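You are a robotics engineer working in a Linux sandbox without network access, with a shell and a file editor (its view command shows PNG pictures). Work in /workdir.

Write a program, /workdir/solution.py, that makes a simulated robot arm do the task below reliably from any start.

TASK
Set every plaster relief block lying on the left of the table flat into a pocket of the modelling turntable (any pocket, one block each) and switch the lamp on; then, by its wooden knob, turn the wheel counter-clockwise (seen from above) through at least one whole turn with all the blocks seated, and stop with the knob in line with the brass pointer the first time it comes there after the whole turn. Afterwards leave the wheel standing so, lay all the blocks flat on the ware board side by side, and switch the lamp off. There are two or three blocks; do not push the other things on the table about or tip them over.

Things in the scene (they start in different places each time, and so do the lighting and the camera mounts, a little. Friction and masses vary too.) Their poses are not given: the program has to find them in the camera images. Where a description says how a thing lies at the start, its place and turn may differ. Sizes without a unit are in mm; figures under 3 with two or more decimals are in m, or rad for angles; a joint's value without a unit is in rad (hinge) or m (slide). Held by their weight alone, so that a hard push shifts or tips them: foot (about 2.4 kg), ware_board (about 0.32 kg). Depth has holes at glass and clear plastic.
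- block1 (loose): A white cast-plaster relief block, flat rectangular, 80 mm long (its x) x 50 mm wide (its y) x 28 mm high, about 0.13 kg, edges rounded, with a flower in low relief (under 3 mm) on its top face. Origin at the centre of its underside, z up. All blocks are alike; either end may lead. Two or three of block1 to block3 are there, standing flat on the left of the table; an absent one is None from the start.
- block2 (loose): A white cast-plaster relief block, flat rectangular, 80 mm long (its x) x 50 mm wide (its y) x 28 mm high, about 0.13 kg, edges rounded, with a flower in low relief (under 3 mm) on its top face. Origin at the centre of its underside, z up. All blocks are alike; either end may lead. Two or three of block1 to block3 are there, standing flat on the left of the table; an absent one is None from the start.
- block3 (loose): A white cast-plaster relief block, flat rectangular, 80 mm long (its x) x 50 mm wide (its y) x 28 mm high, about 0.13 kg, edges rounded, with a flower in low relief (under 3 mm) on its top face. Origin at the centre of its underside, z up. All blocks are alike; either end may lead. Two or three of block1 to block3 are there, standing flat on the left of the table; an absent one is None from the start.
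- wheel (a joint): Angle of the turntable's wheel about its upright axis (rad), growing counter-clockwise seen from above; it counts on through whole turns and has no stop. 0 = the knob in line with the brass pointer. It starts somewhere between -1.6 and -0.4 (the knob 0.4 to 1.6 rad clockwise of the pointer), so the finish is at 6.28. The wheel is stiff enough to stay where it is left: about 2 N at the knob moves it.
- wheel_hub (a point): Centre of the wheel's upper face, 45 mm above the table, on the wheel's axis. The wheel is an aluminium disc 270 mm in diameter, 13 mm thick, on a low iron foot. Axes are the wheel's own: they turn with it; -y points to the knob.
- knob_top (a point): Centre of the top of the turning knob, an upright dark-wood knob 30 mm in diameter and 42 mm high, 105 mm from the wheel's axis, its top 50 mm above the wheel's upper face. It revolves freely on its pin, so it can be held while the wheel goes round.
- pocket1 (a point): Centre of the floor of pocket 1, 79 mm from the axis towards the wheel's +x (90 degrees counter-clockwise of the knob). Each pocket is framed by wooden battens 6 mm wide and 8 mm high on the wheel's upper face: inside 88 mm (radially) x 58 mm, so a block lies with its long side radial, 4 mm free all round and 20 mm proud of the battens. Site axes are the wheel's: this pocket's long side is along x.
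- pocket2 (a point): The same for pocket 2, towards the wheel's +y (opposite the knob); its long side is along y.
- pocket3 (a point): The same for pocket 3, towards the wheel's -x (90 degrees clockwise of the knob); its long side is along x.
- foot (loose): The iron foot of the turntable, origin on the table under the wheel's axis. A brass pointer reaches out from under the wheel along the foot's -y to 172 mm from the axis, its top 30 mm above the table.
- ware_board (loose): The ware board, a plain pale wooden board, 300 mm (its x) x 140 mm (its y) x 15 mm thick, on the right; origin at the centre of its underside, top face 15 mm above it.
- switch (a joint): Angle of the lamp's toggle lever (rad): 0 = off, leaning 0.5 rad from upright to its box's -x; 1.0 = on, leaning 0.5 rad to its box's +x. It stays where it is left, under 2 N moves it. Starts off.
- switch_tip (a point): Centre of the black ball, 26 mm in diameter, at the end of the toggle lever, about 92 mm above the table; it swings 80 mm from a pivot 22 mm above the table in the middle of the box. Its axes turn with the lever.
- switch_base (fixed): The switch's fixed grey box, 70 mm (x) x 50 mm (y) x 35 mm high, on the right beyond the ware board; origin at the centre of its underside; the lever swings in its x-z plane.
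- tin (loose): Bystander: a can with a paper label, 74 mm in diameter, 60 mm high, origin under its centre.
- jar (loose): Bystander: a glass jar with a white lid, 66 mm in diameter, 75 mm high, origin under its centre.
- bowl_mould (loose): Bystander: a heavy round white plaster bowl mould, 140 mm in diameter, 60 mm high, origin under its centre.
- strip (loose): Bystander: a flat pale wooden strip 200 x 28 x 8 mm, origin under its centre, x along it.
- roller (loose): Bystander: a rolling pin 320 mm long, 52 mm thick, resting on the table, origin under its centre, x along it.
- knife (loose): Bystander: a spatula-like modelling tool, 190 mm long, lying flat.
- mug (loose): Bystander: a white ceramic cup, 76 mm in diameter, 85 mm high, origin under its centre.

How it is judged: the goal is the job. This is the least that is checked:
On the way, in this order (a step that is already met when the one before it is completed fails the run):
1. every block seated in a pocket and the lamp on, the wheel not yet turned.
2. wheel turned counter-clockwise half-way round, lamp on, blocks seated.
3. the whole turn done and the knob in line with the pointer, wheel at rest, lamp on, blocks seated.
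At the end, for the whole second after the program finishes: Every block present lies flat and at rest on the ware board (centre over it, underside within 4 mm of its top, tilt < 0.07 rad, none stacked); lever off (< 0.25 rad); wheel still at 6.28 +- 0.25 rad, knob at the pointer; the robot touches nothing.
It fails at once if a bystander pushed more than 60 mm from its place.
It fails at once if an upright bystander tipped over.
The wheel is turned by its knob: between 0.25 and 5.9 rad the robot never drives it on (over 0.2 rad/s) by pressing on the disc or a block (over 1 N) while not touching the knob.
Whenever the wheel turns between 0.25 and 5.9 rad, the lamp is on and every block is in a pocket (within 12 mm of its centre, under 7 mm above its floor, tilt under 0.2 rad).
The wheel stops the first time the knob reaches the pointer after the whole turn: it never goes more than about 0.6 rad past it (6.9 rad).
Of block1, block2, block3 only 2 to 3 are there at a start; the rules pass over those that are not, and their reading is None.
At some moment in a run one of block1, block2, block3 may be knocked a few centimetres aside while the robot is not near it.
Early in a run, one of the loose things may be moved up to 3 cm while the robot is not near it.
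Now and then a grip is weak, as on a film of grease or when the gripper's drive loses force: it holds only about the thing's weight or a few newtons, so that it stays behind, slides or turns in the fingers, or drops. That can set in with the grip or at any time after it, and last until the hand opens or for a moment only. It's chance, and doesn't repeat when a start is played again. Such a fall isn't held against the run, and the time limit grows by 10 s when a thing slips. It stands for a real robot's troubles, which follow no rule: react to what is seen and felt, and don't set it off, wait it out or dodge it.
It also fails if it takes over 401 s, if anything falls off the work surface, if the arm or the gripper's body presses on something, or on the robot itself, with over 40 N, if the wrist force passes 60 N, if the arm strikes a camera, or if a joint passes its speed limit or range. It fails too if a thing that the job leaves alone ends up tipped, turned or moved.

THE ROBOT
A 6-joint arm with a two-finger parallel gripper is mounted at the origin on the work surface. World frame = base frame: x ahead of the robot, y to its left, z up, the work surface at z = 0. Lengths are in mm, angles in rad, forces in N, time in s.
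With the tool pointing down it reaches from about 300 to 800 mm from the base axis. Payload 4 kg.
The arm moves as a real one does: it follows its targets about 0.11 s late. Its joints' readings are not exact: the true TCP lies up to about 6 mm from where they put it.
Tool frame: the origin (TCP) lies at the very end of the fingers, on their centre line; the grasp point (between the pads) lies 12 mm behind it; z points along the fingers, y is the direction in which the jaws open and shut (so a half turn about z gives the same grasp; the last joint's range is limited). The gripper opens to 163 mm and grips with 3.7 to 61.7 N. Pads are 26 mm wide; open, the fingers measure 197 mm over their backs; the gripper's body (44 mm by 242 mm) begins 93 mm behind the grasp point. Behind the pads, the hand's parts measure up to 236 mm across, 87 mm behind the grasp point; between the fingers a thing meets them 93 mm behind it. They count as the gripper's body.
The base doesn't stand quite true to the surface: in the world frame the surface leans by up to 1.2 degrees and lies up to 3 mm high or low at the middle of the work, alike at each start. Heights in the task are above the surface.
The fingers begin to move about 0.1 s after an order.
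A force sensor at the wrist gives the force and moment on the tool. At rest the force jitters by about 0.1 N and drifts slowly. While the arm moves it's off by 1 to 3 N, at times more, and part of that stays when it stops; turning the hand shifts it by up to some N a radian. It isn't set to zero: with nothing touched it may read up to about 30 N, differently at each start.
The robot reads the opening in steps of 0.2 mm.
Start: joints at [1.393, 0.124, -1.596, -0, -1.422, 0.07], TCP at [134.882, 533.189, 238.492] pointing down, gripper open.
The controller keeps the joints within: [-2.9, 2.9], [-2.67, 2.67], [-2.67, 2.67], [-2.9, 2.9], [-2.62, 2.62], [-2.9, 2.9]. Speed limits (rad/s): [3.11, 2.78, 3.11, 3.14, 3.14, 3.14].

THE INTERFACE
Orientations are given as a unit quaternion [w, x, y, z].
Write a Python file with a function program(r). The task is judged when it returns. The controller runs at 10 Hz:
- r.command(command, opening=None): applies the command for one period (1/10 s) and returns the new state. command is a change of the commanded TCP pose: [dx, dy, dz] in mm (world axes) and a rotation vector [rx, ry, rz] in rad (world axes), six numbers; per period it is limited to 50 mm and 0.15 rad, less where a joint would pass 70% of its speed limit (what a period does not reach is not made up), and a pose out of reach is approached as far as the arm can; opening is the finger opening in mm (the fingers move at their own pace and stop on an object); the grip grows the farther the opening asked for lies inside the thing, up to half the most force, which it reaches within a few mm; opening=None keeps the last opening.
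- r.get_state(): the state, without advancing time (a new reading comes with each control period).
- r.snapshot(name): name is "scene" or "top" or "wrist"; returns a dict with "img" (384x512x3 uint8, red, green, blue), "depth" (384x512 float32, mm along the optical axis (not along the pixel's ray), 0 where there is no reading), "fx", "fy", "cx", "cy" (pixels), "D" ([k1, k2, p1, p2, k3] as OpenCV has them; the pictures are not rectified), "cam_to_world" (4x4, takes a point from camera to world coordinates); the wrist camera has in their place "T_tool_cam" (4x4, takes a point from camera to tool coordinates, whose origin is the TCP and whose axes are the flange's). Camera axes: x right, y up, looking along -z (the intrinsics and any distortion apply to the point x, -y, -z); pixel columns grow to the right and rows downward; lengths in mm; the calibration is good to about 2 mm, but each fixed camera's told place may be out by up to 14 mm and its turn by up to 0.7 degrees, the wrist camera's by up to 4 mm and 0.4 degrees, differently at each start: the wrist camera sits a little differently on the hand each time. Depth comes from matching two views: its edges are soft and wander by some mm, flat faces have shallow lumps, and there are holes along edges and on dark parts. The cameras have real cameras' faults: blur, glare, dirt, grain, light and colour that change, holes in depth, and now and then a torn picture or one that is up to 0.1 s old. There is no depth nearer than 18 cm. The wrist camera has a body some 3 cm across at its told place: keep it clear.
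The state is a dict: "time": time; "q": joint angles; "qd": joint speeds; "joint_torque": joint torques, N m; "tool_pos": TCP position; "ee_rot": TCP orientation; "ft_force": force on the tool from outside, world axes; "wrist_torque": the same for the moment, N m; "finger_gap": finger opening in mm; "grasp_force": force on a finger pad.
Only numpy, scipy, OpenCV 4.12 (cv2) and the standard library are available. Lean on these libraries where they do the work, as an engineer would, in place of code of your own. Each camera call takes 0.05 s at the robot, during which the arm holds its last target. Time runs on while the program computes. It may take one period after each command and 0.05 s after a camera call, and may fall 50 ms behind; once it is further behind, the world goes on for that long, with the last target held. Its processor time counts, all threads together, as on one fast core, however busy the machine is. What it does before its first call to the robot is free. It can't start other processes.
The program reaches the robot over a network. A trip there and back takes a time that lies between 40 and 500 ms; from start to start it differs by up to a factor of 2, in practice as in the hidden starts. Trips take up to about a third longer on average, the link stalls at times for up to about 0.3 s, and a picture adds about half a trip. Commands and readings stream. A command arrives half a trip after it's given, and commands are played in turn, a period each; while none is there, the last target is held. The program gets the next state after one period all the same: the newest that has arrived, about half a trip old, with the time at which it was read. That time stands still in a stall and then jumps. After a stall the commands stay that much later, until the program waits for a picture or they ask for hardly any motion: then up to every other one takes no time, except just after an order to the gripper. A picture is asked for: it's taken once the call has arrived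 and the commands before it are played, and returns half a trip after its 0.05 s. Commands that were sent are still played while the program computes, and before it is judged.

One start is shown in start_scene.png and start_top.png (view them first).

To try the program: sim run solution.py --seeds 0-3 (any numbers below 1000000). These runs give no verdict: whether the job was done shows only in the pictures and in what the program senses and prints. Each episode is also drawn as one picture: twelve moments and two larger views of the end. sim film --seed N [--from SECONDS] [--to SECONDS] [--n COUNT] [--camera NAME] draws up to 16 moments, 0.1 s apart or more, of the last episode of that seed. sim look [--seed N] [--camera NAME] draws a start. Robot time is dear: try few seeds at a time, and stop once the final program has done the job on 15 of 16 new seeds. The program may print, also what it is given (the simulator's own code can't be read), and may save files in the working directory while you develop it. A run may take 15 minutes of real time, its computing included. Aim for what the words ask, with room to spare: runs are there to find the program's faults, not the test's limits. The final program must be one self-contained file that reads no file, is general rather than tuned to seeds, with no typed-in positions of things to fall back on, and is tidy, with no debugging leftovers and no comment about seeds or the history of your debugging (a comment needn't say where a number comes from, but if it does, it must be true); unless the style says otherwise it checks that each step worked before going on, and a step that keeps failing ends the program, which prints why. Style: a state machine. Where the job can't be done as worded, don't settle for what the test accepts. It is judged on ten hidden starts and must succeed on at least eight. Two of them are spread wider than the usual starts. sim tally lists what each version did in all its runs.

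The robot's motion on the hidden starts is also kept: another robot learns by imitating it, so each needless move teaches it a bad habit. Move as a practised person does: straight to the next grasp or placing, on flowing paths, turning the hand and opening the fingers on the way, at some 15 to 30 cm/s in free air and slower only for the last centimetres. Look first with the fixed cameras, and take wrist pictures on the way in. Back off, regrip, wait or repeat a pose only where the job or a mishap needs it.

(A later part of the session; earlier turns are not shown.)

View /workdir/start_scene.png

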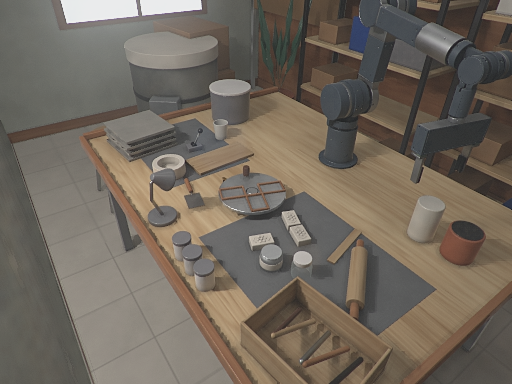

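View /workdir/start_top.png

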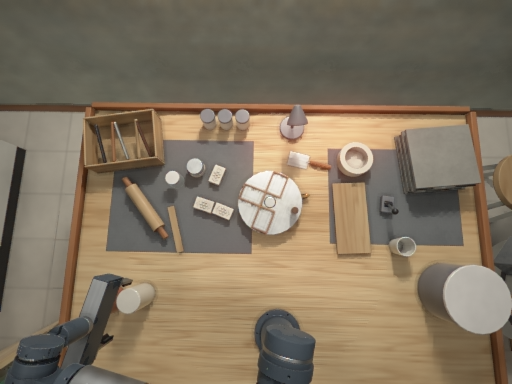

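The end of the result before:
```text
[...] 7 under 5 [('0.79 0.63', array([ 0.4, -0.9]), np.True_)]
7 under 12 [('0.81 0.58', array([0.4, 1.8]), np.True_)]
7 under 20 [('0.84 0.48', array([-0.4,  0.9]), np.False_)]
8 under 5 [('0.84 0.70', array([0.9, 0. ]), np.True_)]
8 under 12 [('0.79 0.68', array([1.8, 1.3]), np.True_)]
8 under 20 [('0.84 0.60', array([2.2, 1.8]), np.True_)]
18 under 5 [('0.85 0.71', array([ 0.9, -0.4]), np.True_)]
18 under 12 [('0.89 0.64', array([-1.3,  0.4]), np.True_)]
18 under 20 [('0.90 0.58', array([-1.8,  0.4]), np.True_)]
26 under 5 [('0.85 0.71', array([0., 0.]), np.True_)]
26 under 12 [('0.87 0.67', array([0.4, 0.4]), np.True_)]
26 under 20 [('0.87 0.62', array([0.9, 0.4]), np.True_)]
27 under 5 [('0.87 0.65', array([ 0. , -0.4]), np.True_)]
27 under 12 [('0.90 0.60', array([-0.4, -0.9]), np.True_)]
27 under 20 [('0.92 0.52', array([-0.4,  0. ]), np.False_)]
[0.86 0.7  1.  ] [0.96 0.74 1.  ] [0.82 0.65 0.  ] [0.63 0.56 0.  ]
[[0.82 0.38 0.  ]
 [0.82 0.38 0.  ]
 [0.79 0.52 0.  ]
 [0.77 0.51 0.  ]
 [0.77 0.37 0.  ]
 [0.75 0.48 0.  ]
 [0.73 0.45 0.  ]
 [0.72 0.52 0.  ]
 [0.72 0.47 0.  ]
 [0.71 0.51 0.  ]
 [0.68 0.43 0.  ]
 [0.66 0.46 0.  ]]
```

```bash
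cd /workdir && sed -i 's/face.agreement \* face.seen > 0.48/face.agreement * face.seen > 0.42/' solution.py && cat > dev/q.py <<'E'
from lib import *
ims=[]
for s in range(202,212):
    im=cv2.imread(sorted(glob.glob('pics/film_*_%d.png'%s))[-1])[-450:,600:][120:330,110:500].copy();cv2.putText(im,str(s),(2,14),0,.5,(0,0,255),2);ims.append(im)
cv2.imwrite('dev/m.png',np.vstack([np.hstack(ims[i:i+5]) for i in (0,5)]))
E
python3 dev/q.py
```

View /workdir/dev/m.png

```text
Traceback (most recent call last):
  File "/workdir/dev/q.py", line 4, in <module>
    im=cv2.imread(sorted(glob.glob('pics/film_*_%d.png'%s))[-1])[-450:,600:][120:330,110:500].copy();cv2.putText(im,str(s),(2,14),0,.5,(0,0,255),2);ims.append(im)
                  ~~~~~~~~~~~~~~~~~~~~~~~~~~~~~~~~~~~~~~~~~^^^^
IndexError: list index out of range
```

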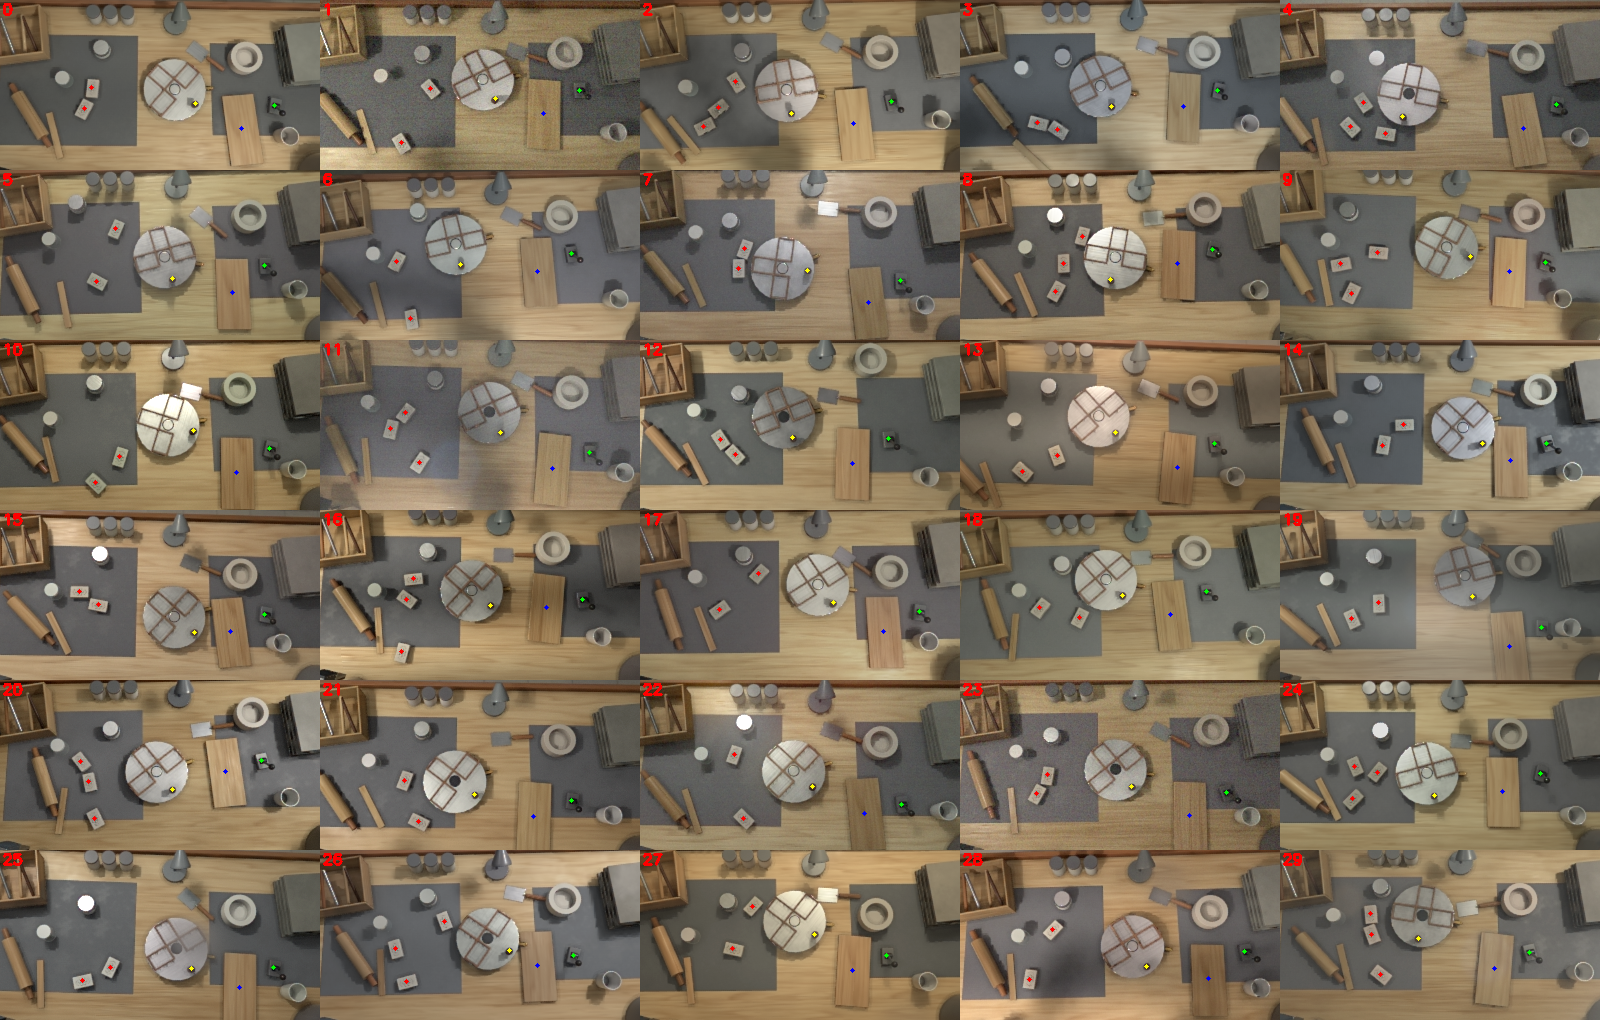

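```bash
cd /workdir && for s in 204 205 206 207 208 209 210 211; do sim look --seed $s --camera top; done > dev/looks.txt; cat dev/looks.txt | head -3; cat > dev/q.py <<'E'
from lib import *
import re
fs=re.findall(r'/workdir/\S+png',open('dev/looks.txt').read())
ims=[]
for s,f in zip(range(204,212),fs):
    im=cv2.resize(cv2.imread(f),(512,384))[110:280,110:430].copy();cv2.putText(im,str(s),(2,14),0,.5,(0,0,255),2);ims.append(im)
cv2.imwrite('dev/m.png',np.vstack([np.hstack(ims[i:i+4]) for i in (0,4)]))
E
python3 dev/q.py
```

View /workdir/dev/m.png

```text
picture: /workdir/pics/look_17.png
picture: /workdir/pics/look_18.png
picture: /workdir/pics/look_19.png
```

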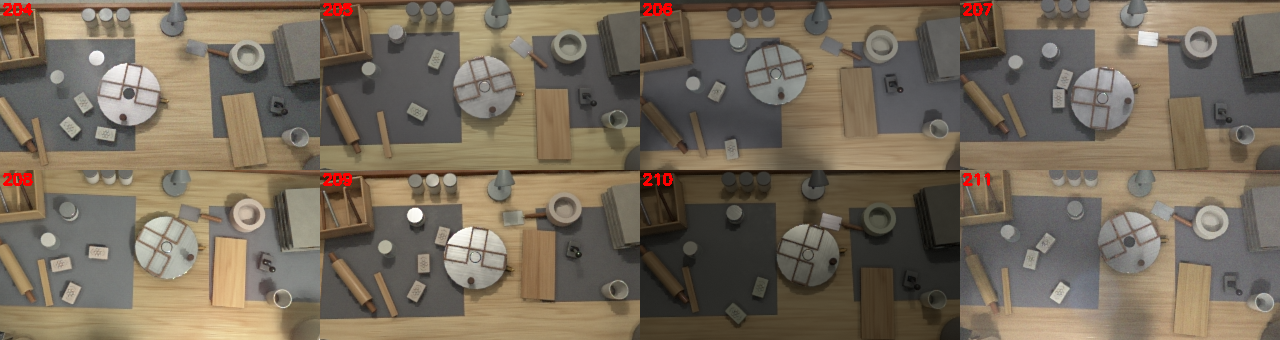

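```bash
cd /workdir && python3 - <<'E'
s=open('/workdir/dev/wrap.py').read()
hook='''
def sw(j): raise S.Stuck('end of experiment')
S.Job.switch=sw
bg=S.Job.best_grasp
def bg2(j,v,b):
    g=bg(j,v,b);print('        grasp',g and (round(g.turn,1),g.shift,g.opening),'rim',j.is_beside_rim(b),'turn',g and round(g.pose[3]-j.arm.pose[3],2));return g
S.Job.best_grasp=bg2
'''
open('/workdir/dev/exp.py','w').write(s.replace('#HOOK',hook))
E
sim run dev/exp.py --seeds 123,204,207,209 | grep -v drawn; python3 dev/s.py -4 -3 -2 -1
```

```text
seed 123: ran (28.32 s, 0.11 s of it while the program computed)
  peaks (forces smoothed over 0.04 s; joint_speed as a share of its limit): {'wrist_N': 8.61, 'joint_speed': 0.31}
  printed:
       0.0 s  found 3 blocks, the wheel, the board and the switch
            grasp (0, 0, 66.0) rim False turn 0.01
       9.5 s  a block lies in pocket 3
            grasp (0, 0, 66.0) rim False turn -0.05
      17.6 s  a block lies in pocket 1
            grasp (1.6, 0, 92.0) rim True turn -0.03
      26.6 s  a block lies in pocket 2
    Giving up end of experiment
    data/r1799223819_34320.pkl
seed 204: ran (28.03 s, 0.09 s of it while the program computed)
  peaks (forces smoothed over 0.04 s; joint_speed as a share of its limit): {'wrist_N': 2.31, 'joint_speed': 0.41}
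  printed:
       0.0 s  found 3 blocks, the wheel, the board and the switch
            grasp (0, 0, 66.0) rim False turn -0.04
       9.2 s  a block lies in pocket 3
            grasp (0, 0, 66.0) rim False turn 0.09
      17.5 s  a block lies in pocket 2
            grasp (0, 0, 66.0) rim False turn -0.04
      26.5 s  a block lies in pocket 1
    Giving up end of experiment
    data/r1799223811_33213.pkl
seed 207: ran (19.52 s, 0.27 s of it while the program computed)
  peaks (forces smoothed over 0.04 s; joint_speed as a share of its limit): {'wrist_N': 2.08, 'joint_speed': 0.23}
  printed:
       0.0 s  found 2 blocks, the wheel, the board and the switch
            grasp (0, 0, 66.0) rim False turn -0.02
       9.8 s  a block lies in pocket 3
            grasp (0, 10, 60.0) rim False turn 0.01
      17.9 s  a block lies in pocket 1
    Giving up end of experiment
    data/r1799223785_35340.pkl
seed 209: ran (38.71 s, 0.27 s of it while the program computed)
  peaks (forces smoothed over 0.04 s; joint_speed as a share of its limit): {'wrist_N': 31.26, 'joint_speed': 0.47}
  printed:
       0.0 s  found 3 blocks, the wheel, the board and the switch
            grasp (0, 0, 66.0) rim False turn 0.04
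      10.2 s  a block lies in pocket 3
            grasp (0, 0, 66.0) rim False turn 0.0
      18.7 s  a block lies in pocket 2
            grasp (1.6, 12, 88.0) rim True turn -0.01
      28.6 s  a block did not go down cleanly
            grasp (1.6, 12, 88.0) rim False turn -1.55
      37.1 s  a block lies in pocket 1
    Giving up end of experiment
    data/r1799223841_32664.pkl
4 run
--- -4 mount [-4.   4.  -0.4]
8.5 seat/set_down/lower_block [-1.  -1.1 -1.9] [ 0.3  0.8 -0.1] gap 50.1 grip 20.1
16.4 seat/set_down/lower_block [-1.3 -0.4 -2.6] [0.9 0.6 0.1] gap 49.9 grip 14.8
--- -3 mount [ 0.1  2.3 -2. ]
7.9 seat/set_down/lower_block [-0.6 -1.4 -2.5] [ 0.8  1.3 -0.3] gap 49.9 grip 14.4
16.1 seat/set_down/lower_block [-0.8 -0.7 -2.7] [0.9 1.3 0.4] gap 50.1 grip 16.4
25.2 seat/set_down/lower_block [-0.4 -1.2 -2.6] [ 0.9  0.6 -0.7] gap 49.9 grip 14.4
--- -2 mount [0.  1.9 0.6]
8.2 seat/set_down/lower_block [-0.5 -0.9 -1.3] [ 0.3  1.3 -0.5] gap 49.9 grip 14.3
16.3 seat/set_down/lower_block [-0.6 -1.1 -2.2] [ 1.7  0.3 -0.7] gap 49.9 grip 14.4
22.4 seat/travel_to_look/travel/follow [-1.4 -3.2 -2.2] [2.2 1.8 7.9] gap 79.8 grip 30.8
25.3 seat/set_down/lower_block [-1.1 -1.  -1.7] [0.7 1.3 0.6] gap 80.0 grip 18.3
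--- -1 mount [-0.5  2.2  0.8]
8.7 seat/set_down/lower_block [-0.8 -1.3 -2.5] [0.8 2.8 0.5] gap 49.9 grip 14.3
17.3 seat/set_down/lower_block [-1.8 -1.  -1.9] [ 1.4  0.3 -0.8] gap 49.9 grip 14.3
23.3 pick/draw_clear_of_rim/follow [-5.8 -3.5 -0.2] [ 0.2  0.7 18.2] gap 79.8 grip 30.9
24.0 seat/travel_to_look/travel/follow [ -3.8  -3.4 -11.2] [ 2.8  2.1 13.5] gap 79.8 grip 30.8
27.2 seat/set_down/lower_block [ 0.2 -1.4 -2.7] [ 3.5  1.2 -0.1] gap 80.0 grip 19.7
28.4 seat/set_down [ 0.9 -1.5  7.7] [ 3.2  0.2 17.4] gap 80.0 grip 18.3
28.6 pick/travel_to_look/travel/follow [-2.1 -0.7 -2.1] [ 1.1  1.9 31.8] gap 65.9 grip 0.0
35.7 seat/set_down/lower_block [-0.7 -0.9 -2.5] [ 2.4  0.1 -1.1] gap 80.0 grip 18.4
```

```bash
cd /workdir && python3 dev/t.py -1 '' 22.4 25 | cut -c1-130; python3 dev/t.py -1 '' 28 29.2 | cut -c1-130; cat > dev/q.py <<'E'
from lib import *
log,pics=load(-1)
ps=[p for p in pics if 19<p['state']['time'] and p['name']=='wrist'];sheet(ps,cols=4)
p=ps[0];v,t=view(p);b=ps[1]['ctx']['grasp'].block;w=p['ctx']['wheel']
bs=S.find_blocks(v,t,b.centre,60)[0];print(bs.centre,bs.yaw,b.centre,w.centre,'rim',S.outside(S.local(w.centre,bs.centre,bs.yaw),(40,25))-135)
pts=v.cloud(2);disc=pts[(abs(t.height(pts)-45)<4)&(S.distance(pts,w.centre)<160)];print(np.sort(S.outside(S.local(disc,bs.centre,bs.yaw),(40,25)))[:10])
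print(ps[1]['ctx']['grasp'].pose)
E
python3 dev/q.py
```

View /workdir/dev/m.png

```text
22.41 pick/descend/follow [650.7 210.8  15.6] [652.3 212.4  41.5] [-0.6  0.1 -0.2] 87.9 0.0
22.50 pick/descend/follow [650.7 210.8  12.3] [651.3 212.   31.5] [-0.4 -0.4 -0.8] 87.9 0.0
22.60 pick/descend/follow [650.6 210.8   9.3] [650.5 211.7  23.6] [-0.8  0.4 -0.4] 87.9 0.0
22.70 pick/descend/follow [650.6 210.7   7.5] [650.7 211.7  18.8] [ 0.1 -0.3  0.4] 87.9 0.0
22.80 pick/descend/follow [650.6 210.7   7. ] [651.  211.9  15.5] [-0.1  0.2  1. ] 87.9 0.0
22.91 pick/grip/hold [650.6 210.7   7. ] [650.9 211.8  12. ] [0.2 0.1 0.7] 87.9 0.0
23.01 pick/grip/hold [650.6 210.7   7. ] [650.5 211.7   9.2] [0.2 0.1 0.3] 87.9 0.0
23.07 pick/grip/hold [650.6 210.7   7. ] [650.3 211.6   7.9] [0.  0.1 0.1] 87.9 0.0
23.21 pick/grip/hold [650.6 210.7   7. ] [650.4 211.7   7.3] [0.4 0.2 0. ] 83.7 0.1
23.30 ick/draw_clear_of_rim/follow [652.3 212.9   7. ] [650.5 211.7   7.3] [ 0.2  0.3 -0.1] 79.8 30.8
23.39 ick/draw_clear_of_rim/follow [655.2 216.5   7.1] [650.5 211.6   7.3] [-0.1  0.7  0.2] 79.8 30.8
23.48 ick/draw_clear_of_rim/follow [658.9 221.    7.2] [650.5 211.4   7.3] [-0.2  0.7 -0.2] 79.8 30.8
23.59 ick/draw_clear_of_rim/follow [662.5 225.6   7.3] [650.6 211.3   7.3] [-5.8 -0.6 18.2] 79.8 30.9
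23.68 ick/draw_clear_of_rim/follow [665.4 229.2   7.3] [652.3 211.9   7.3] [-3.8 -1.   9.4] 79.8 30.9
23.80 ick/draw_clear_of_rim/follow [666.9 230.9   7.3] [656.5 214.5   7.3] [-3.4 -3.3 10.7] 79.8 30.9
23.90 ick/draw_clear_of_rim/follow [667.1 231.3   7.3] [660.5 218.7   7.2] [-2.6 -3.5 11.8] 79.8 30.9
24.01 travel_to_look/travel/follow [667.1 231.3  10.4] [664.4 223.2   7.1] [-2.9 -2.6 12.2] 79.8 30.9
24.07 travel_to_look/travel/follow [667.1 231.3  15.6] [666.1 225.3   7.1] [-3.8 -3.4 13.5] 79.8 30.9
24.21 travel_to_look/travel/follow [667.1 231.3  24.1] [667.7 227.2   7.1] [-2.6 -3.2 11.6] 79.8 30.9
24.29 travel_to_look/travel/follow [667.1 231.3  36.8] [667.7 227.4   7.1] [ 1.2 -0.6  2.4] 79.8 30.9
24.40 travel_to_look/travel/follow [667.  231.1  53.6] [665.5 227.3   8. ] [-0.2 -0.5 -2.9] 79.8 30.8
24.50 travel_to_look/travel/follow [665.7 229.   71.4] [664.7 228.2  13.7] [ -0.6  -1.9 -10.4] 79.8 30.8
24.60 travel_to_look/travel/follow [662.5 223.9  85.6] [664.9 229.2  24.9] [ -0.7  -0.5 -11.2] 79.8 30.8
24.68 travel_to_look/travel/follow [657.3 215.7  94.3] [666.1 230.3  39.2] [-0.7 -0.1 -2.8] 79.8 30.8
24.78 travel_to_look/travel/follow [650.4 204.8  99.5] [667.5 231.   59. ] [-0.2  0.  -1.5] 79.8 30.8
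24.89 travel_to_look/travel/follow [642.  191.5 103. ] [666.1 230.3  78.5] [-1.1  0.7 -1.5] 79.8 30.8
24.98 travel_to_look/travel/follow [632.8 176.8 105. ] [664.6 227.1  91. ] [ 0.2  1.2 -0.5] 79.8 30.8
28.04 n/lower_block/descend/follow [550.7   5.   58.3] [548.7   5.6  85. ] [ 3.5 -1.4 -2.7] 80.0 19.7
28.15 n/lower_block/descend/follow [550.6   4.9  56.3] [551.    5.1  74.4] [ 0.9 -0.4 -2.5] 80.0 19.7
28.27 n/lower_block/descend/follow [550.6   4.9  55.8] [552.1   5.2  68.9] [ 1.4 -0.6 -1.6] 80.0 19.7
28.35 seat/set_down/release/hold [550.6   4.9  55.8] [552.4   5.1  66.3] [ 3.2 -1.5  8.2] 80.0 18.8
28.47 seat/set_down/release/hold [550.6   4.9  55.8] [553.5   4.9  63.7] [ 2.7 -1.1  7.7] 79.8 18.2
28.57 seat/set_down/release/hold [550.6   4.9  55.8] [553.8   4.9  61.2] [ 0.9  0.2 17.4] 80.0 18.3
28.64 travel_to_look/travel/follow [550.6   4.9  59. ] [553.9   4.9  60.8] [-2.1  1.9 31.8] 80.0 18.3
28.76 travel_to_look/travel/follow [550.6   4.9  64.5] [553.6   4.9  60. ] [-1.   0.1 -2.1] 82.3 0.0
28.87 travel_to_look/travel/follow [550.6   4.9  72.5] [552.    4.7  57.8] [ 0.4  0.2 -0. ] 87.4 0.0
28.95 travel_to_look/travel/follow [550.4   4.4  81. ] [551.3   4.7  56.9] [ 0.7 -0.1 -0.8] 87.9 0.0
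29.07 travel_to_look/travel/follow [549.6   3.2  87.2] [551.2   4.7  56.7] [ 0.8  0.1 -0.2] 87.9 0.0
29.16 travel_to_look/travel/follow [548.6   1.4  93.1] [549.1   4.5  57.8] [ 0.4 -0.3 -0.3] 87.9 0.0
[647.7 199.3  22.7] 2.8874999999999997 [664.3 219.9  22.3] [555.4  84.5] rim -23.73194347497089
[-17.6 -17.1 -17.1 -16.7 -16.4 -16.4 -15.9 -15.8 -15.7 -15.7]
[667.1 231.3   7.3   1.3  -0.    0. ]
```

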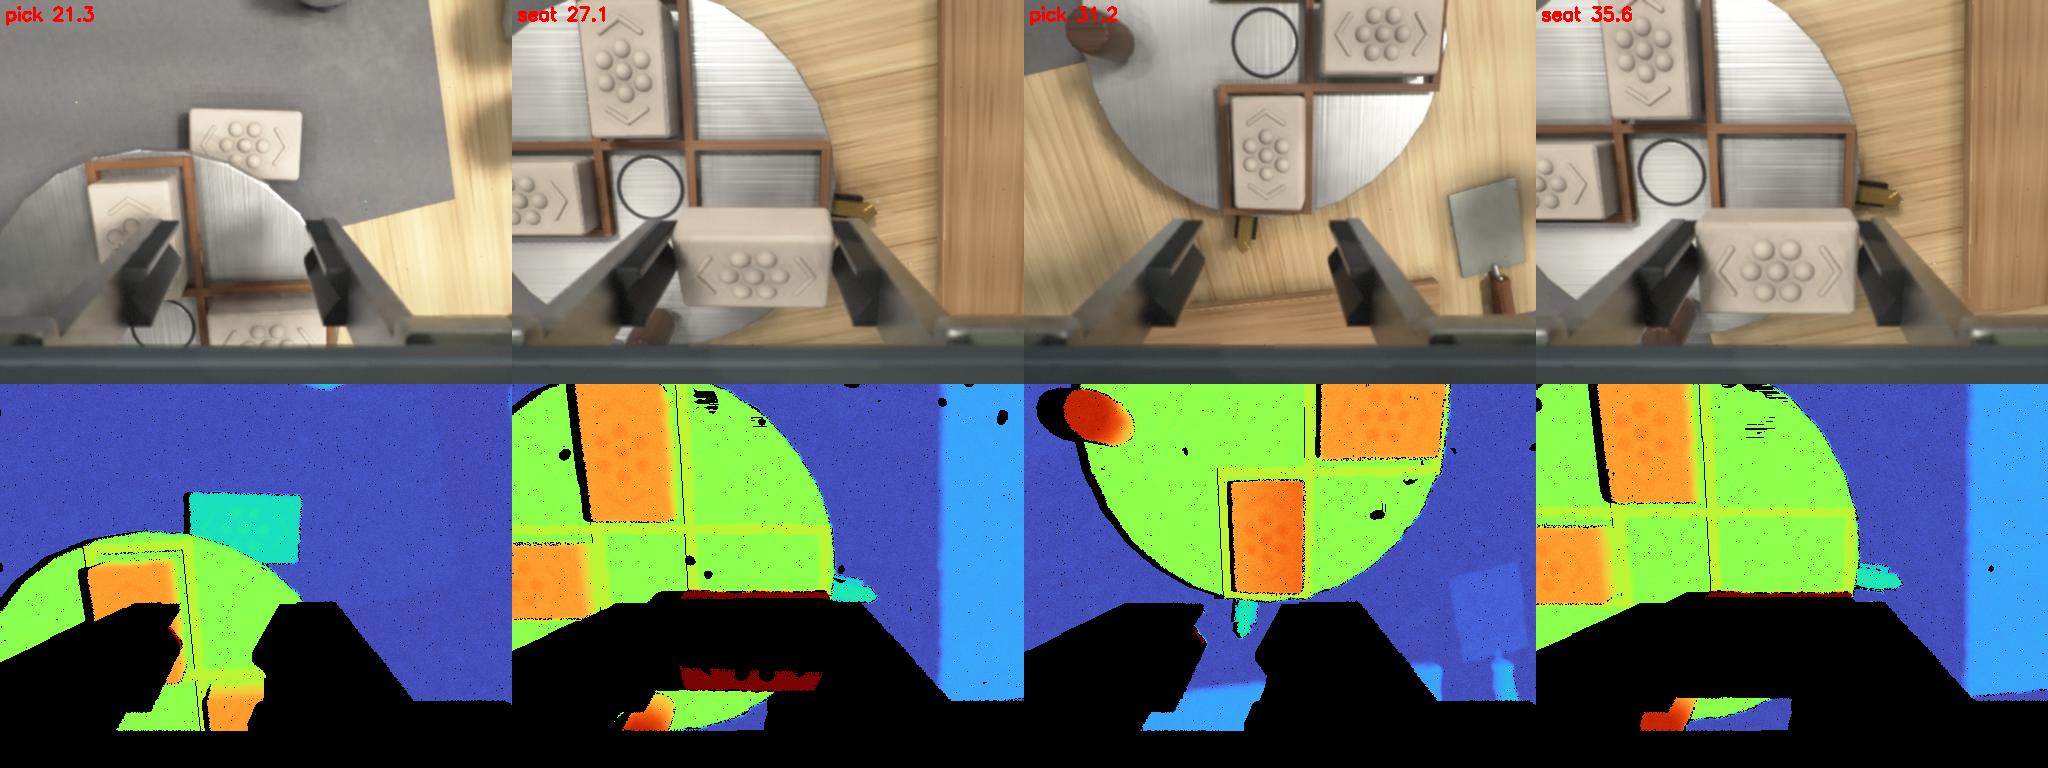

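```bash
cd /workdir && python3 - <<'E'
import re
s=open('solution.py').read()
a=s.index('    def draw_clear_of_rim');b=s.index('    def lower_block')
s=s[:a]+'''    def draw_clear_of_rim(self, view):
        """Slides the held block out if it lies on the table too near the wheel's rim to be lifted, or under it."""
        block = self.grasp.block
        if self.table.height(block.centre) > BLOCK_HEIGHT + 6 or distance(block.centre, self.wheel.centre) > 210:
            return
        hub = local((find_wheel(view, self.table, self.wheel) or self.wheel).centre, block.centre, block.yaw)
        half_size = np.divide(block.size[:2], 2)
        gap = outside(hub, half_size) - WHEEL_RADIUS
        if gap < 7:
            away = unit(block.yaw + bearing(np.clip(hub, -half_size, half_size) - hub))
            shift = (12 - gap) * self.table.axes @ away
            eased = self.grasp.pose + np.r_[1.2 * self.table.normal, 0, 0, 0]
            block.centre, self.grasp.pose = block.centre + shift, eased + np.r_[shift, 0, 0, 0]
            self.arm.follow(timed(np.array([eased, self.grasp.pose]), 2 * CONTACT_SPEED))

'''+s[b:]
s=s.replace('''    (0, 0, 16, 0), (0, 0, 10, 1), (0, 10, 10, 2), (0, -10, 10, 2), (np.pi / 2, 0, 12, 3), (0, 20, 8, 4),
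    (0, -20, 8, 4), (np.pi / 2, 12, 8, 5), (np.pi / 2, -12, 8, 5), (0, 28, 6, 6), (0, -28, 6, 6))
''','''    (0, 0, 16, 0), (0, 0, 10, 1), (0, 10, 10, 2), (0, -10, 10, 2), (np.pi / 2, 0, 12, 3),
    (0, 20, 8, 4), (0, -20, 8, 4), (np.pi / 2, 12, 8, 5), (np.pi / 2, -12, 8, 5),
    (0, 28, 6, 6), (0, -28, 6, 6), (np.pi / 2, 18, 8, 7), (np.pi / 2, -18, 8, 7))
''')
open('solution.py','w').write(s)
E
cat > dev/q.py <<'E'
from lib import *
n_=0
for f in sorted(glob.glob('data/r*.pkl'))[-25:]:
    log,pics=load(f)
    for p,n in zip(pics,pics[1:]):
        if p['tag']!='pick':continue
        g=n['ctx']['grasp']
        if g is None: continue
        v,t=view(p)
        j=S.Job.__new__(S.Job);j.__dict__.update(n['ctx']);j.grasp=None;j.table=t;j.scenery=np.zeros((0,3))
        j.arm=S.Arm.__new__(S.Arm);j.arm.state=p['state'];j.arm.pose=j.arm.measured_pose(g.pose[3])
        g.block.update(S.find_blocks(v,t,g.block.centre,60)[0])
        h=j.best_grasp(v,g.block);n_+=1
        if h is None: print(f,p['state']['time'],'NONE',g.block.size);continue
        p0=h.pose.copy();j.grasp=h;j.arm.follow=lambda ps:print(f,'draw',ps[-1]-p0);j.draw_clear_of_rim(v)
        if S.distance(g.block.centre,j.wheel.centre)<210 and t.height(g.block.centre)<34:
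            w=S.find_wheel(v,t,j.wheel);print('   wheel',w and w.centre-j.wheel.centre)
print(n_)
E
python3 dev/q.py; sim run dev/exp.py --seeds 100,209 | grep -v drawn; python3 dev/s.py -2 -1
```

```text
   wheel [ 3.4 -0.4]
data/r1799220710_33630.pkl draw [1.9 7.4 1.1 0.  0.  0. ]
   wheel [-0.2  0.8]
   wheel None
data/r1799221301_34167.pkl draw [-11.8   2.8   1.2   0.    0.    0. ]
   wheel [-2.1  1.2]
data/r1799221495_34169.pkl draw [-1.2  6.8  1.1  0.   0.   0. ]
   wheel [0.  0.4]
   wheel None
   wheel [0.5 0.6]
data/r1799222232_35370.pkl draw [ 2.5 12.8  1.   0.   0.   0. ]
   wheel [2.1 0.8]
data/r1799223518_34320.pkl draw [-8.1  8.8  1.1  0.   0.   0. ]
   wheel [0.8 1.1]
   wheel None
   wheel [2.4 1.4]
   wheel [1.3 0.4]
   wheel [1.2 1.4]
data/r1799223819_34320.pkl draw [-9.1  9.7  1.1  0.   0.   0. ]
   wheel [-1.4 -2.3]
   wheel [ 2.8 -0.9]
data/r1799223841_32664.pkl draw [14.8 32.   0.7  0.   0.   0. ]
   wheel [ 0.4 -0.8]
118
seed 100: ran (18.73 s, 0.1 s of it while the program computed)
  peaks (forces smoothed over 0.04 s; joint_speed as a share of its limit): {'wrist_N': 6.35, 'joint_speed': 0.36}
  printed:
       0.0 s  found 2 blocks, the wheel, the board and the switch
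            grasp (0, 0, 66.0) rim False turn -0.04
       8.9 s  a block lies in pocket 3
            grasp (0, 0, 66.0) rim False turn -0.07
      17.2 s  a block lies in pocket 2
    Giving up end of experiment
    data/r1799223958_35370.pkl
seed 209: ran (30.22 s, 0.1 s of it while the program computed)
  peaks (forces smoothed over 0.04 s; joint_speed as a share of its limit): {'wrist_N': 8.2, 'joint_speed': 0.45}
  printed:
       0.0 s  found 3 blocks, the wheel, the board and the switch
            grasp (0, 0, 66.0) rim False turn 0.03
      10.2 s  a block lies in pocket 3
            grasp (0, 0, 66.0) rim False turn 0.0
      18.7 s  a block lies in pocket 2
            grasp (1.6, 18, 88.0) rim True turn -0.02
      28.6 s  a block lies in pocket 1
    Giving up end of experiment
    data/r1799223980_32664.pkl
2 run
--- -2 mount [ 2.1  1.9 -0.7]
7.6 seat/set_down/lower_block [-1.  -1.  -1.9] [ 1.2  0.7 -0.3] gap 49.9 grip 14.3
15.8 seat/set_down/lower_block [-0.9 -0.6 -1.7] [ 0.7  0.5 -0.1] gap 49.9 grip 15.5
--- -1 mount [-0.5  2.2  0.8]
8.7 seat/set_down/lower_block [-0.7 -1.3 -2.5] [0.8 2.8 0.5] gap 49.9 grip 14.2
17.3 seat/set_down/lower_block [-1.8 -1.1 -1.9] [ 1.4  0.4 -0.7] gap 49.9 grip 14.3
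23.3 pick/draw_clear_of_rim/follow [-2.8 -1.7 -1. ] [ 0.3  0.8 11. ] gap 79.8 grip 30.8
27.2 seat/set_down/lower_block [-0.  -0.6 -2.7] [ 2.2  1.  -0.1] gap 80.0 grip 18.4
```

```bash
cd /workdir && python3 -m py_compile solution.py; awk 'length>120' solution.py; sim run solution.py --seeds 124-127 | grep -v "lies in pocket\|lies on the board\|drawn\|printed"
```

```text
seed 124: ran (66.35 s, 0.29 s of it while the program computed)
  peaks (forces smoothed over 0.04 s; joint_speed as a share of its limit): {'wrist_N': 22.1, 'joint_speed': 0.41}
       0.0 s  found 2 blocks, the wheel, the board and the switch
      27.5 s  the lamp is on
      40.1 s  the knob stands at the pointer
      62.9 s  the lamp is off
      64.6 s  the job is done
seed 125: ran (64.45 s, 0.22 s of it while the program computed)
  peaks (forces smoothed over 0.04 s; joint_speed as a share of its limit): {'wrist_N': 19.74, 'joint_speed': 0.41}
       0.0 s  found 2 blocks, the wheel, the board and the switch
      24.5 s  the lamp is on
      37.7 s  the knob stands at the pointer
      61.0 s  the lamp is off
      62.7 s  the job is done
seed 126: ran (83.55 s, 0.38 s of it while the program computed)
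  peaks (forces smoothed over 0.04 s; joint_speed as a share of its limit): {'wrist_N': 24.34, 'joint_speed': 0.44}
       0.0 s  found 3 blocks, the wheel, the board and the switch
      34.9 s  the lamp is on
      47.8 s  the knob stands at the pointer
      79.8 s  the lamp is off
      81.7 s  the job is done
seed 127: ran (71.85 s, 0.3 s of it while the program computed)
  peaks (forces smoothed over 0.04 s; joint_speed as a share of its limit): {'wrist_N': 22.89, 'joint_speed': 0.42}
       0.0 s  found 2 blocks, the wheel, the board and the switch
       6.6 s  a block slipped out of the fingers
      31.8 s  the lamp is on
      44.4 s  the knob stands at the pointer
      68.4 s  the lamp is off
      70.1 s  the job is done
4 run
```

```bash
cd /workdir && sim run solution.py --seeds 128-131 | grep -v "lies in pocket\|lies on the board\|drawn\|printed"
```

```text
seed 128: ran (84.23 s, 0.44 s of it while the program computed)
  peaks (forces smoothed over 0.04 s; joint_speed as a share of its limit): {'wrist_N': 39.74, 'joint_speed': 0.37}
       0.0 s  found 3 blocks, the wheel, the board and the switch
      26.2 s  a block did not go down cleanly
      27.8 s  the block lies well after all
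      35.0 s  the lamp is on
      48.1 s  the knob stands at the pointer
      81.0 s  the lamp is off
      82.6 s  the job is done
seed 129: ran (111.27 s, 0.46 s of it while the program computed)
  peaks (forces smoothed over 0.04 s; joint_speed as a share of its limit): {'wrist_N': 20.22, 'joint_speed': 0.41}
       0.0 s  found 3 blocks, the wheel, the board and the switch
      34.2 s  the lamp is on
      47.5 s  the knob stands at the pointer
      71.2 s  a block slipped out of the fingers
      77.5 s  a block has left its place
      77.5 s  the place for a block is not free
     107.9 s  the lamp is off
     109.6 s  the job is done
seed 130: ran (95.37 s, 0.33 s of it while the program computed)
  peaks (forces smoothed over 0.04 s; joint_speed as a share of its limit): {'wrist_N': 29.81, 'joint_speed': 0.26}
       0.0 s  found 3 blocks, the wheel, the board and the switch
      35.1 s  the lamp is on
      47.4 s  the knob stands at the pointer
      63.6 s  a block has left its place
      77.8 s  a block slipped out of the fingers
      85.4 s  a block did not go down cleanly
      87.0 s  the block lies well after all
      92.1 s  the lamp is off
      93.7 s  the job is done
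seed 131: ran (105.95 s, 0.3 s of it while the program computed)
  peaks (forces smoothed over 0.04 s; joint_speed as a share of its limit): {'wrist_N': 21.49, 'joint_speed': 0.23}
       0.0 s  found 3 blocks, the wheel, the board and the switch
      35.5 s  the lamp is on
      48.7 s  the knob stands at the pointer
      74.6 s  a block has left its place
      74.6 s  the place for a block is not free
     102.4 s  the lamp is off
     104.1 s  the job is done
4 run
```

```bash
cd /workdir && sim run solution.py --seeds 132-135 | grep -v "lies in pocket\|lies on the board\|drawn\|printed"
```

```text
seed 132: ran (66.5 s, 0.22 s of it while the program computed)
  peaks (forces smoothed over 0.04 s; joint_speed as a share of its limit): {'wrist_N': 26.59, 'joint_speed': 0.46}
       0.0 s  found 2 blocks, the wheel, the board and the switch
       6.3 s  a block slipped out of the fingers
      28.2 s  the lamp is on
      40.6 s  the knob stands at the pointer
      63.2 s  the lamp is off
      64.8 s  the job is done
seed 133: ran (89.25 s, 0.32 s of it while the program computed)
  peaks (forces smoothed over 0.04 s; joint_speed as a share of its limit): {'wrist_N': 21.73, 'joint_speed': 0.36}
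       0.0 s  found 3 blocks, the wheel, the board and the switch
       6.0 s  a block slipped out of the fingers
      17.4 s  a block slipped out of the fingers
      39.5 s  the lamp is on
      52.4 s  the knob stands at the pointer
      85.7 s  the lamp is off
      87.5 s  the job is done
seed 134: ran (86.05 s, 0.4 s of it while the program computed)
  peaks (forces smoothed over 0.04 s; joint_speed as a share of its limit): {'wrist_N': 21.13, 'joint_speed': 0.42}
       0.0 s  found 3 blocks, the wheel, the board and the switch
      34.8 s  the lamp is on
      47.8 s  the knob stands at the pointer
      82.4 s  the lamp is off
      84.1 s  the job is done
seed 135: ran (90.22 s, 0.33 s of it while the program computed)
  peaks (forces smoothed over 0.04 s; joint_speed as a share of its limit): {'wrist_N': 23.74, 'joint_speed': 0.35}
       0.0 s  found 3 blocks, the wheel, the board and the switch
      33.2 s  the lamp is on
      46.2 s  the knob stands at the pointer
      63.0 s  a block has left its place
      87.0 s  the lamp is off
      88.6 s  the job is done
4 run
```

```bash
cd /workdir && sim run solution.py --seeds 136-139 | grep -v "lies in pocket\|lies on the board\|drawn\|printed"; sim tally | tail -8; cat > dev/q.py <<'E'
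from lib import *
ims=[]
for s in range(124,140):
    f=max(glob.glob('pics/film_*_%d.png'%s),key=lambda f:int(f.split('_')[1]));a=cv2.imread(f)[-450:]
    top=cv2.resize(a[:,600:][120:340,150:500],None,fx=1.3,fy=1.3,interpolation=cv2.INTER_CUBIC)
    w=cv2.resize(a[60:300,150:450],(100,80));top[-80:,:100]=w
    cv2.putText(top,str(s),(2,18),0,.7,(0,0,255),2);ims.append(top)
cv2.imwrite('dev/m.png',np.vstack([np.hstack(ims[i:i+4]) for i in range(0,16,4)]))
E
python3 dev/q.py
```

View /workdir/dev/m.png

```text
seed 136: ran (78.98 s, 0.3 s of it while the program computed)
  peaks (forces smoothed over 0.04 s; joint_speed as a share of its limit): {'wrist_N': 31.19, 'joint_speed': 0.41}
       0.0 s  found 2 blocks, the wheel, the board and the switch
      17.9 s  a block did not go down cleanly
      19.6 s  the block lies well after all
      26.2 s  the lamp is on
      38.6 s  the knob stands at the pointer
      58.6 s  the top camera shows something out of place
      61.0 s  a block is not where it was
      75.6 s  the lamp is off
      77.2 s  the job is done
seed 137: ran (85.02 s, 0.23 s of it while the program computed)
  peaks (forces smoothed over 0.04 s; joint_speed as a share of its limit): {'wrist_N': 20.96, 'joint_speed': 0.43}
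       0.0 s  found 2 blocks, the wheel, the board and the switch
      24.6 s  the lamp is on
      36.9 s  the knob stands at the pointer
      56.8 s  the top camera shows something out of place
      59.1 s  a block is not where it was
      60.6 s  the missing block is not under the hand
      62.2 s  the missing block is not seen from the top
      64.5 s  the missing block is not under the hand
      66.0 s  the missing block is not seen from the top
      68.3 s  the missing block is not under the hand
      69.8 s  the missing block is not seen from the top
      72.0 s  the missing block is not under the hand
      73.5 s  the missing block is not seen from the top
      75.8 s  the missing block is not under the hand
      79.7 s  the missing block is not under the hand
      81.3 s  the missing block is not seen from the top
      83.6 s  the missing block is not under the hand
    Giving up: the missing block is not under the hand (7 times)
seed 138: ran (79.52 s, 0.33 s of it while the program computed)
  peaks (forces smoothed over 0.04 s; joint_speed as a share of its limit): {'wrist_N': 22.73, 'joint_speed': 0.44}
       0.0 s  found 3 blocks, the wheel, the board and the switch
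      33.8 s  the lamp is on
      46.0 s  the knob stands at the pointer
      76.2 s  the lamp is off
      77.8 s  the job is done
seed 139: ran (63.91 s, 0.27 s of it while the program computed)
  peaks (forces smoothed over 0.04 s; joint_speed as a share of its limit): {'wrist_N': 23.69, 'joint_speed': 0.46}
       0.0 s  found 2 blocks, the wheel, the board and the switch
      25.3 s  the lamp is on
      37.7 s  the knob stands at the pointer
      60.6 s  the lamp is off
      62.2 s  the job is done
4 run
version 14, solution.py: 4 runs, on seeds 100-103; peak wrist force 29 N, highest fall 0 mm, largest shift of a thing to be left alone 0 mm
version 15, dev/exp.py: 2 runs, on seeds 100,103; peak wrist force 22 N, highest fall 0 mm, largest shift of a thing to be left alone 0 mm
version 16, solution.py: 4 runs, on seeds 104-107; peak wrist force 33 N, highest fall 0 mm, largest shift of a thing to be left alone 0 mm
version 17, solution.py: 16 runs, on seeds 108-123; peak wrist force 62 N, highest fall 0 mm, largest shift of a thing to be left alone 0 mm
version 18, dev/exp.py: 2 runs, on seeds 106,109; peak wrist force 2 N, highest fall 0 mm, largest shift of a thing to be left alone 0 mm
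version 19, dev/grab.py: 30 runs, on seeds 200-229; peak wrist force 0 N, highest fall 0 mm, largest shift of a thing to be left alone 0 mm
version 20, dev/exp.py: 6 runs, on seeds 100,123,204,207,209; peak wrist force 31 N, highest fall 0 mm, largest shift of a thing to be left alone 0 mm
version 21, solution.py as it stands: 16 runs, on seeds 124-139; peak wrist force 40 N, highest fall 0 mm, largest shift of a thing to be left alone 0 mm
```

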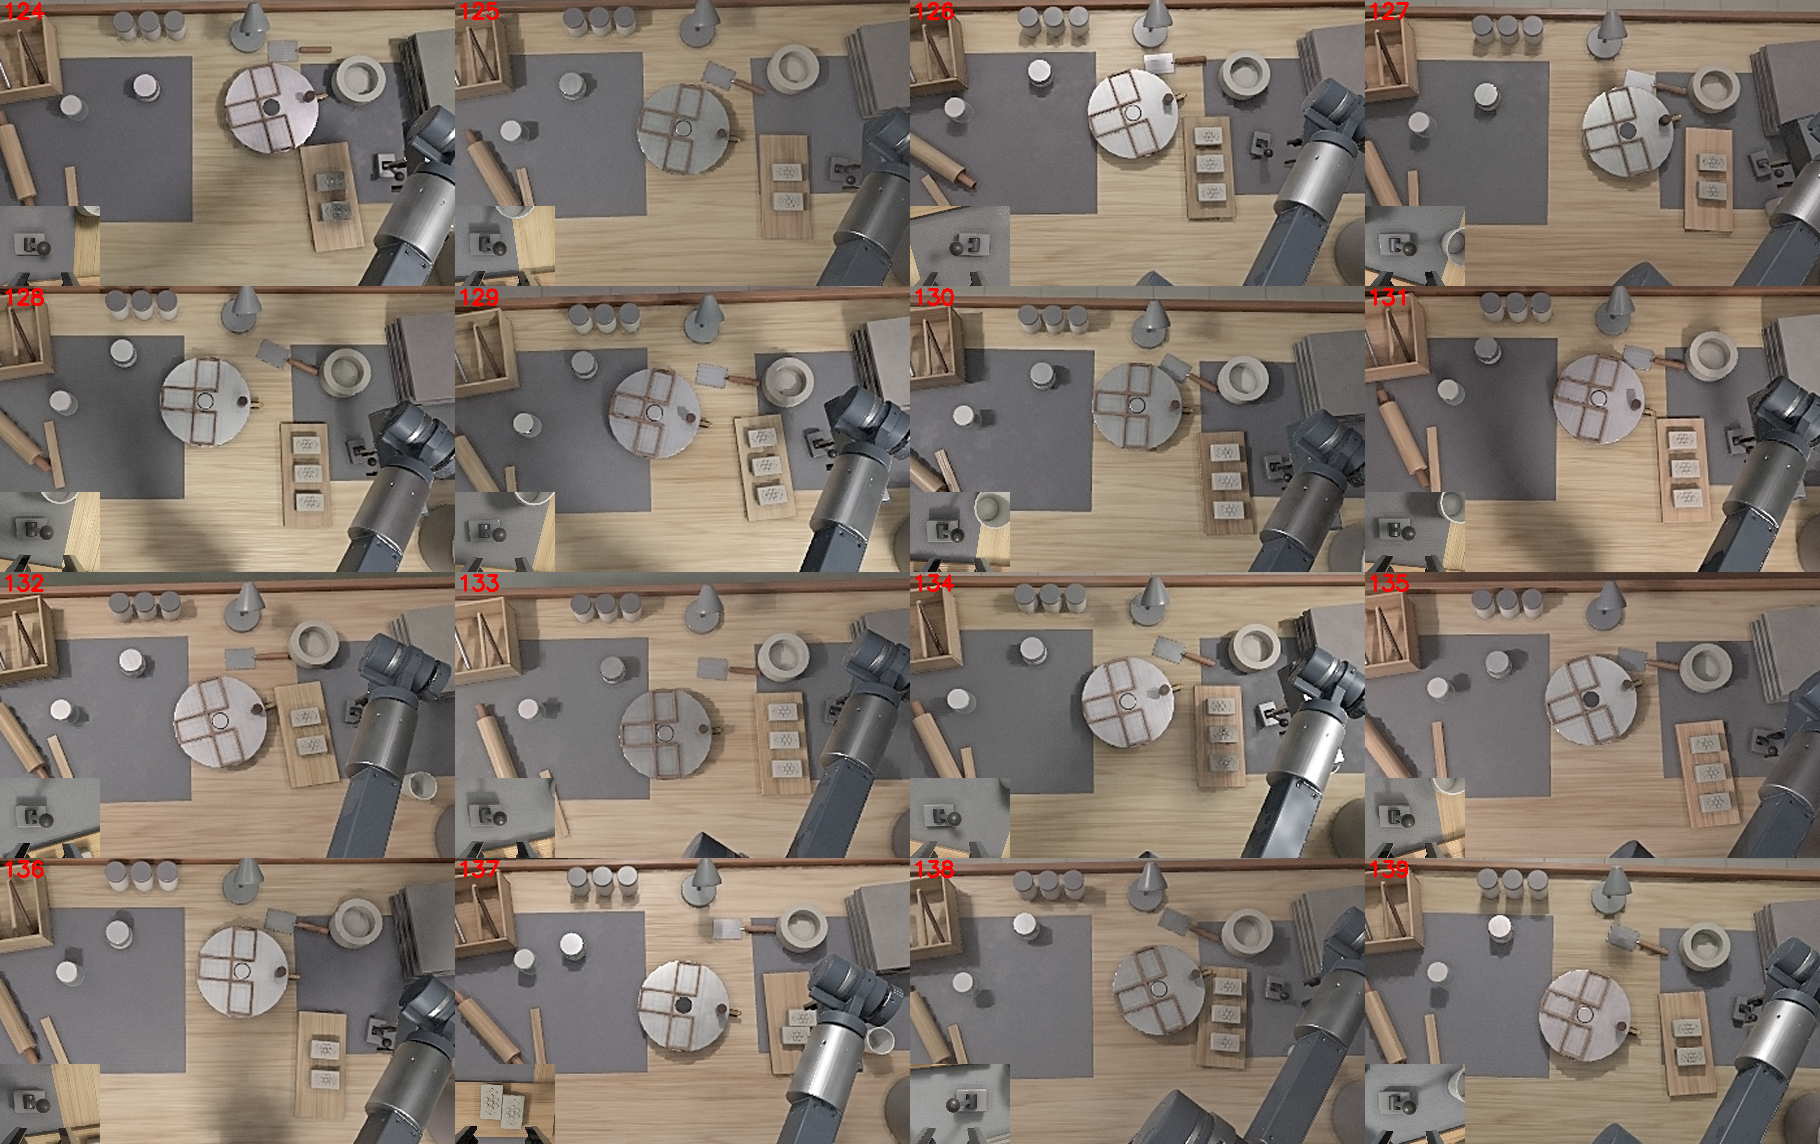

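```bash
cd /workdir && f=$(sim film --seed 137 --from 54 --to 61 --n 8 --camera wrist | grep -o '/workdir.*png'); cp $f dev/m.png; grep -n -i "seed\|debug\|todo\|open(" solution.py; sim tally | tail -1
```

View /workdir/dev/m.png

```text
version 21, solution.py as it stands: 16 runs, on seeds 124-139; peak wrist force 40 N, highest fall 0 mm, largest shift of a thing to be left alone 0 mm
```

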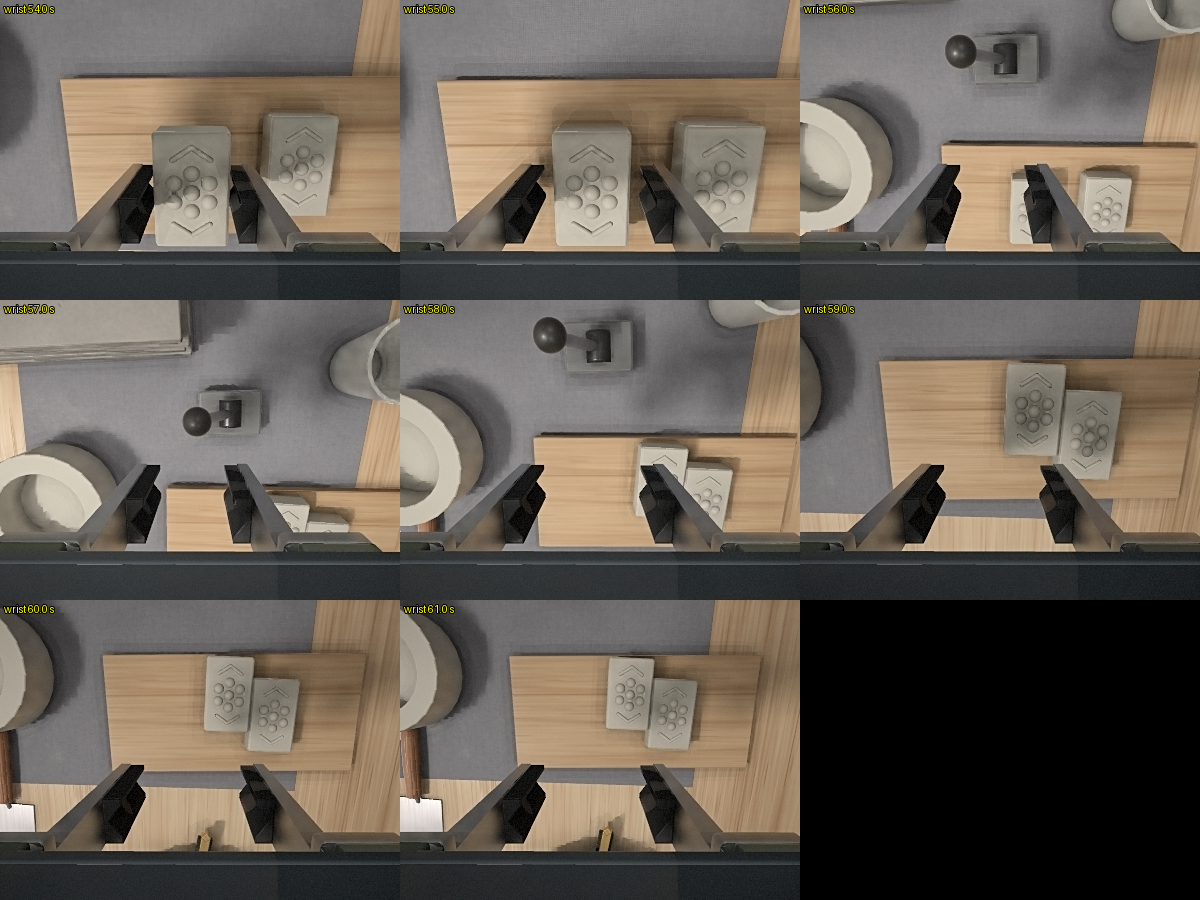

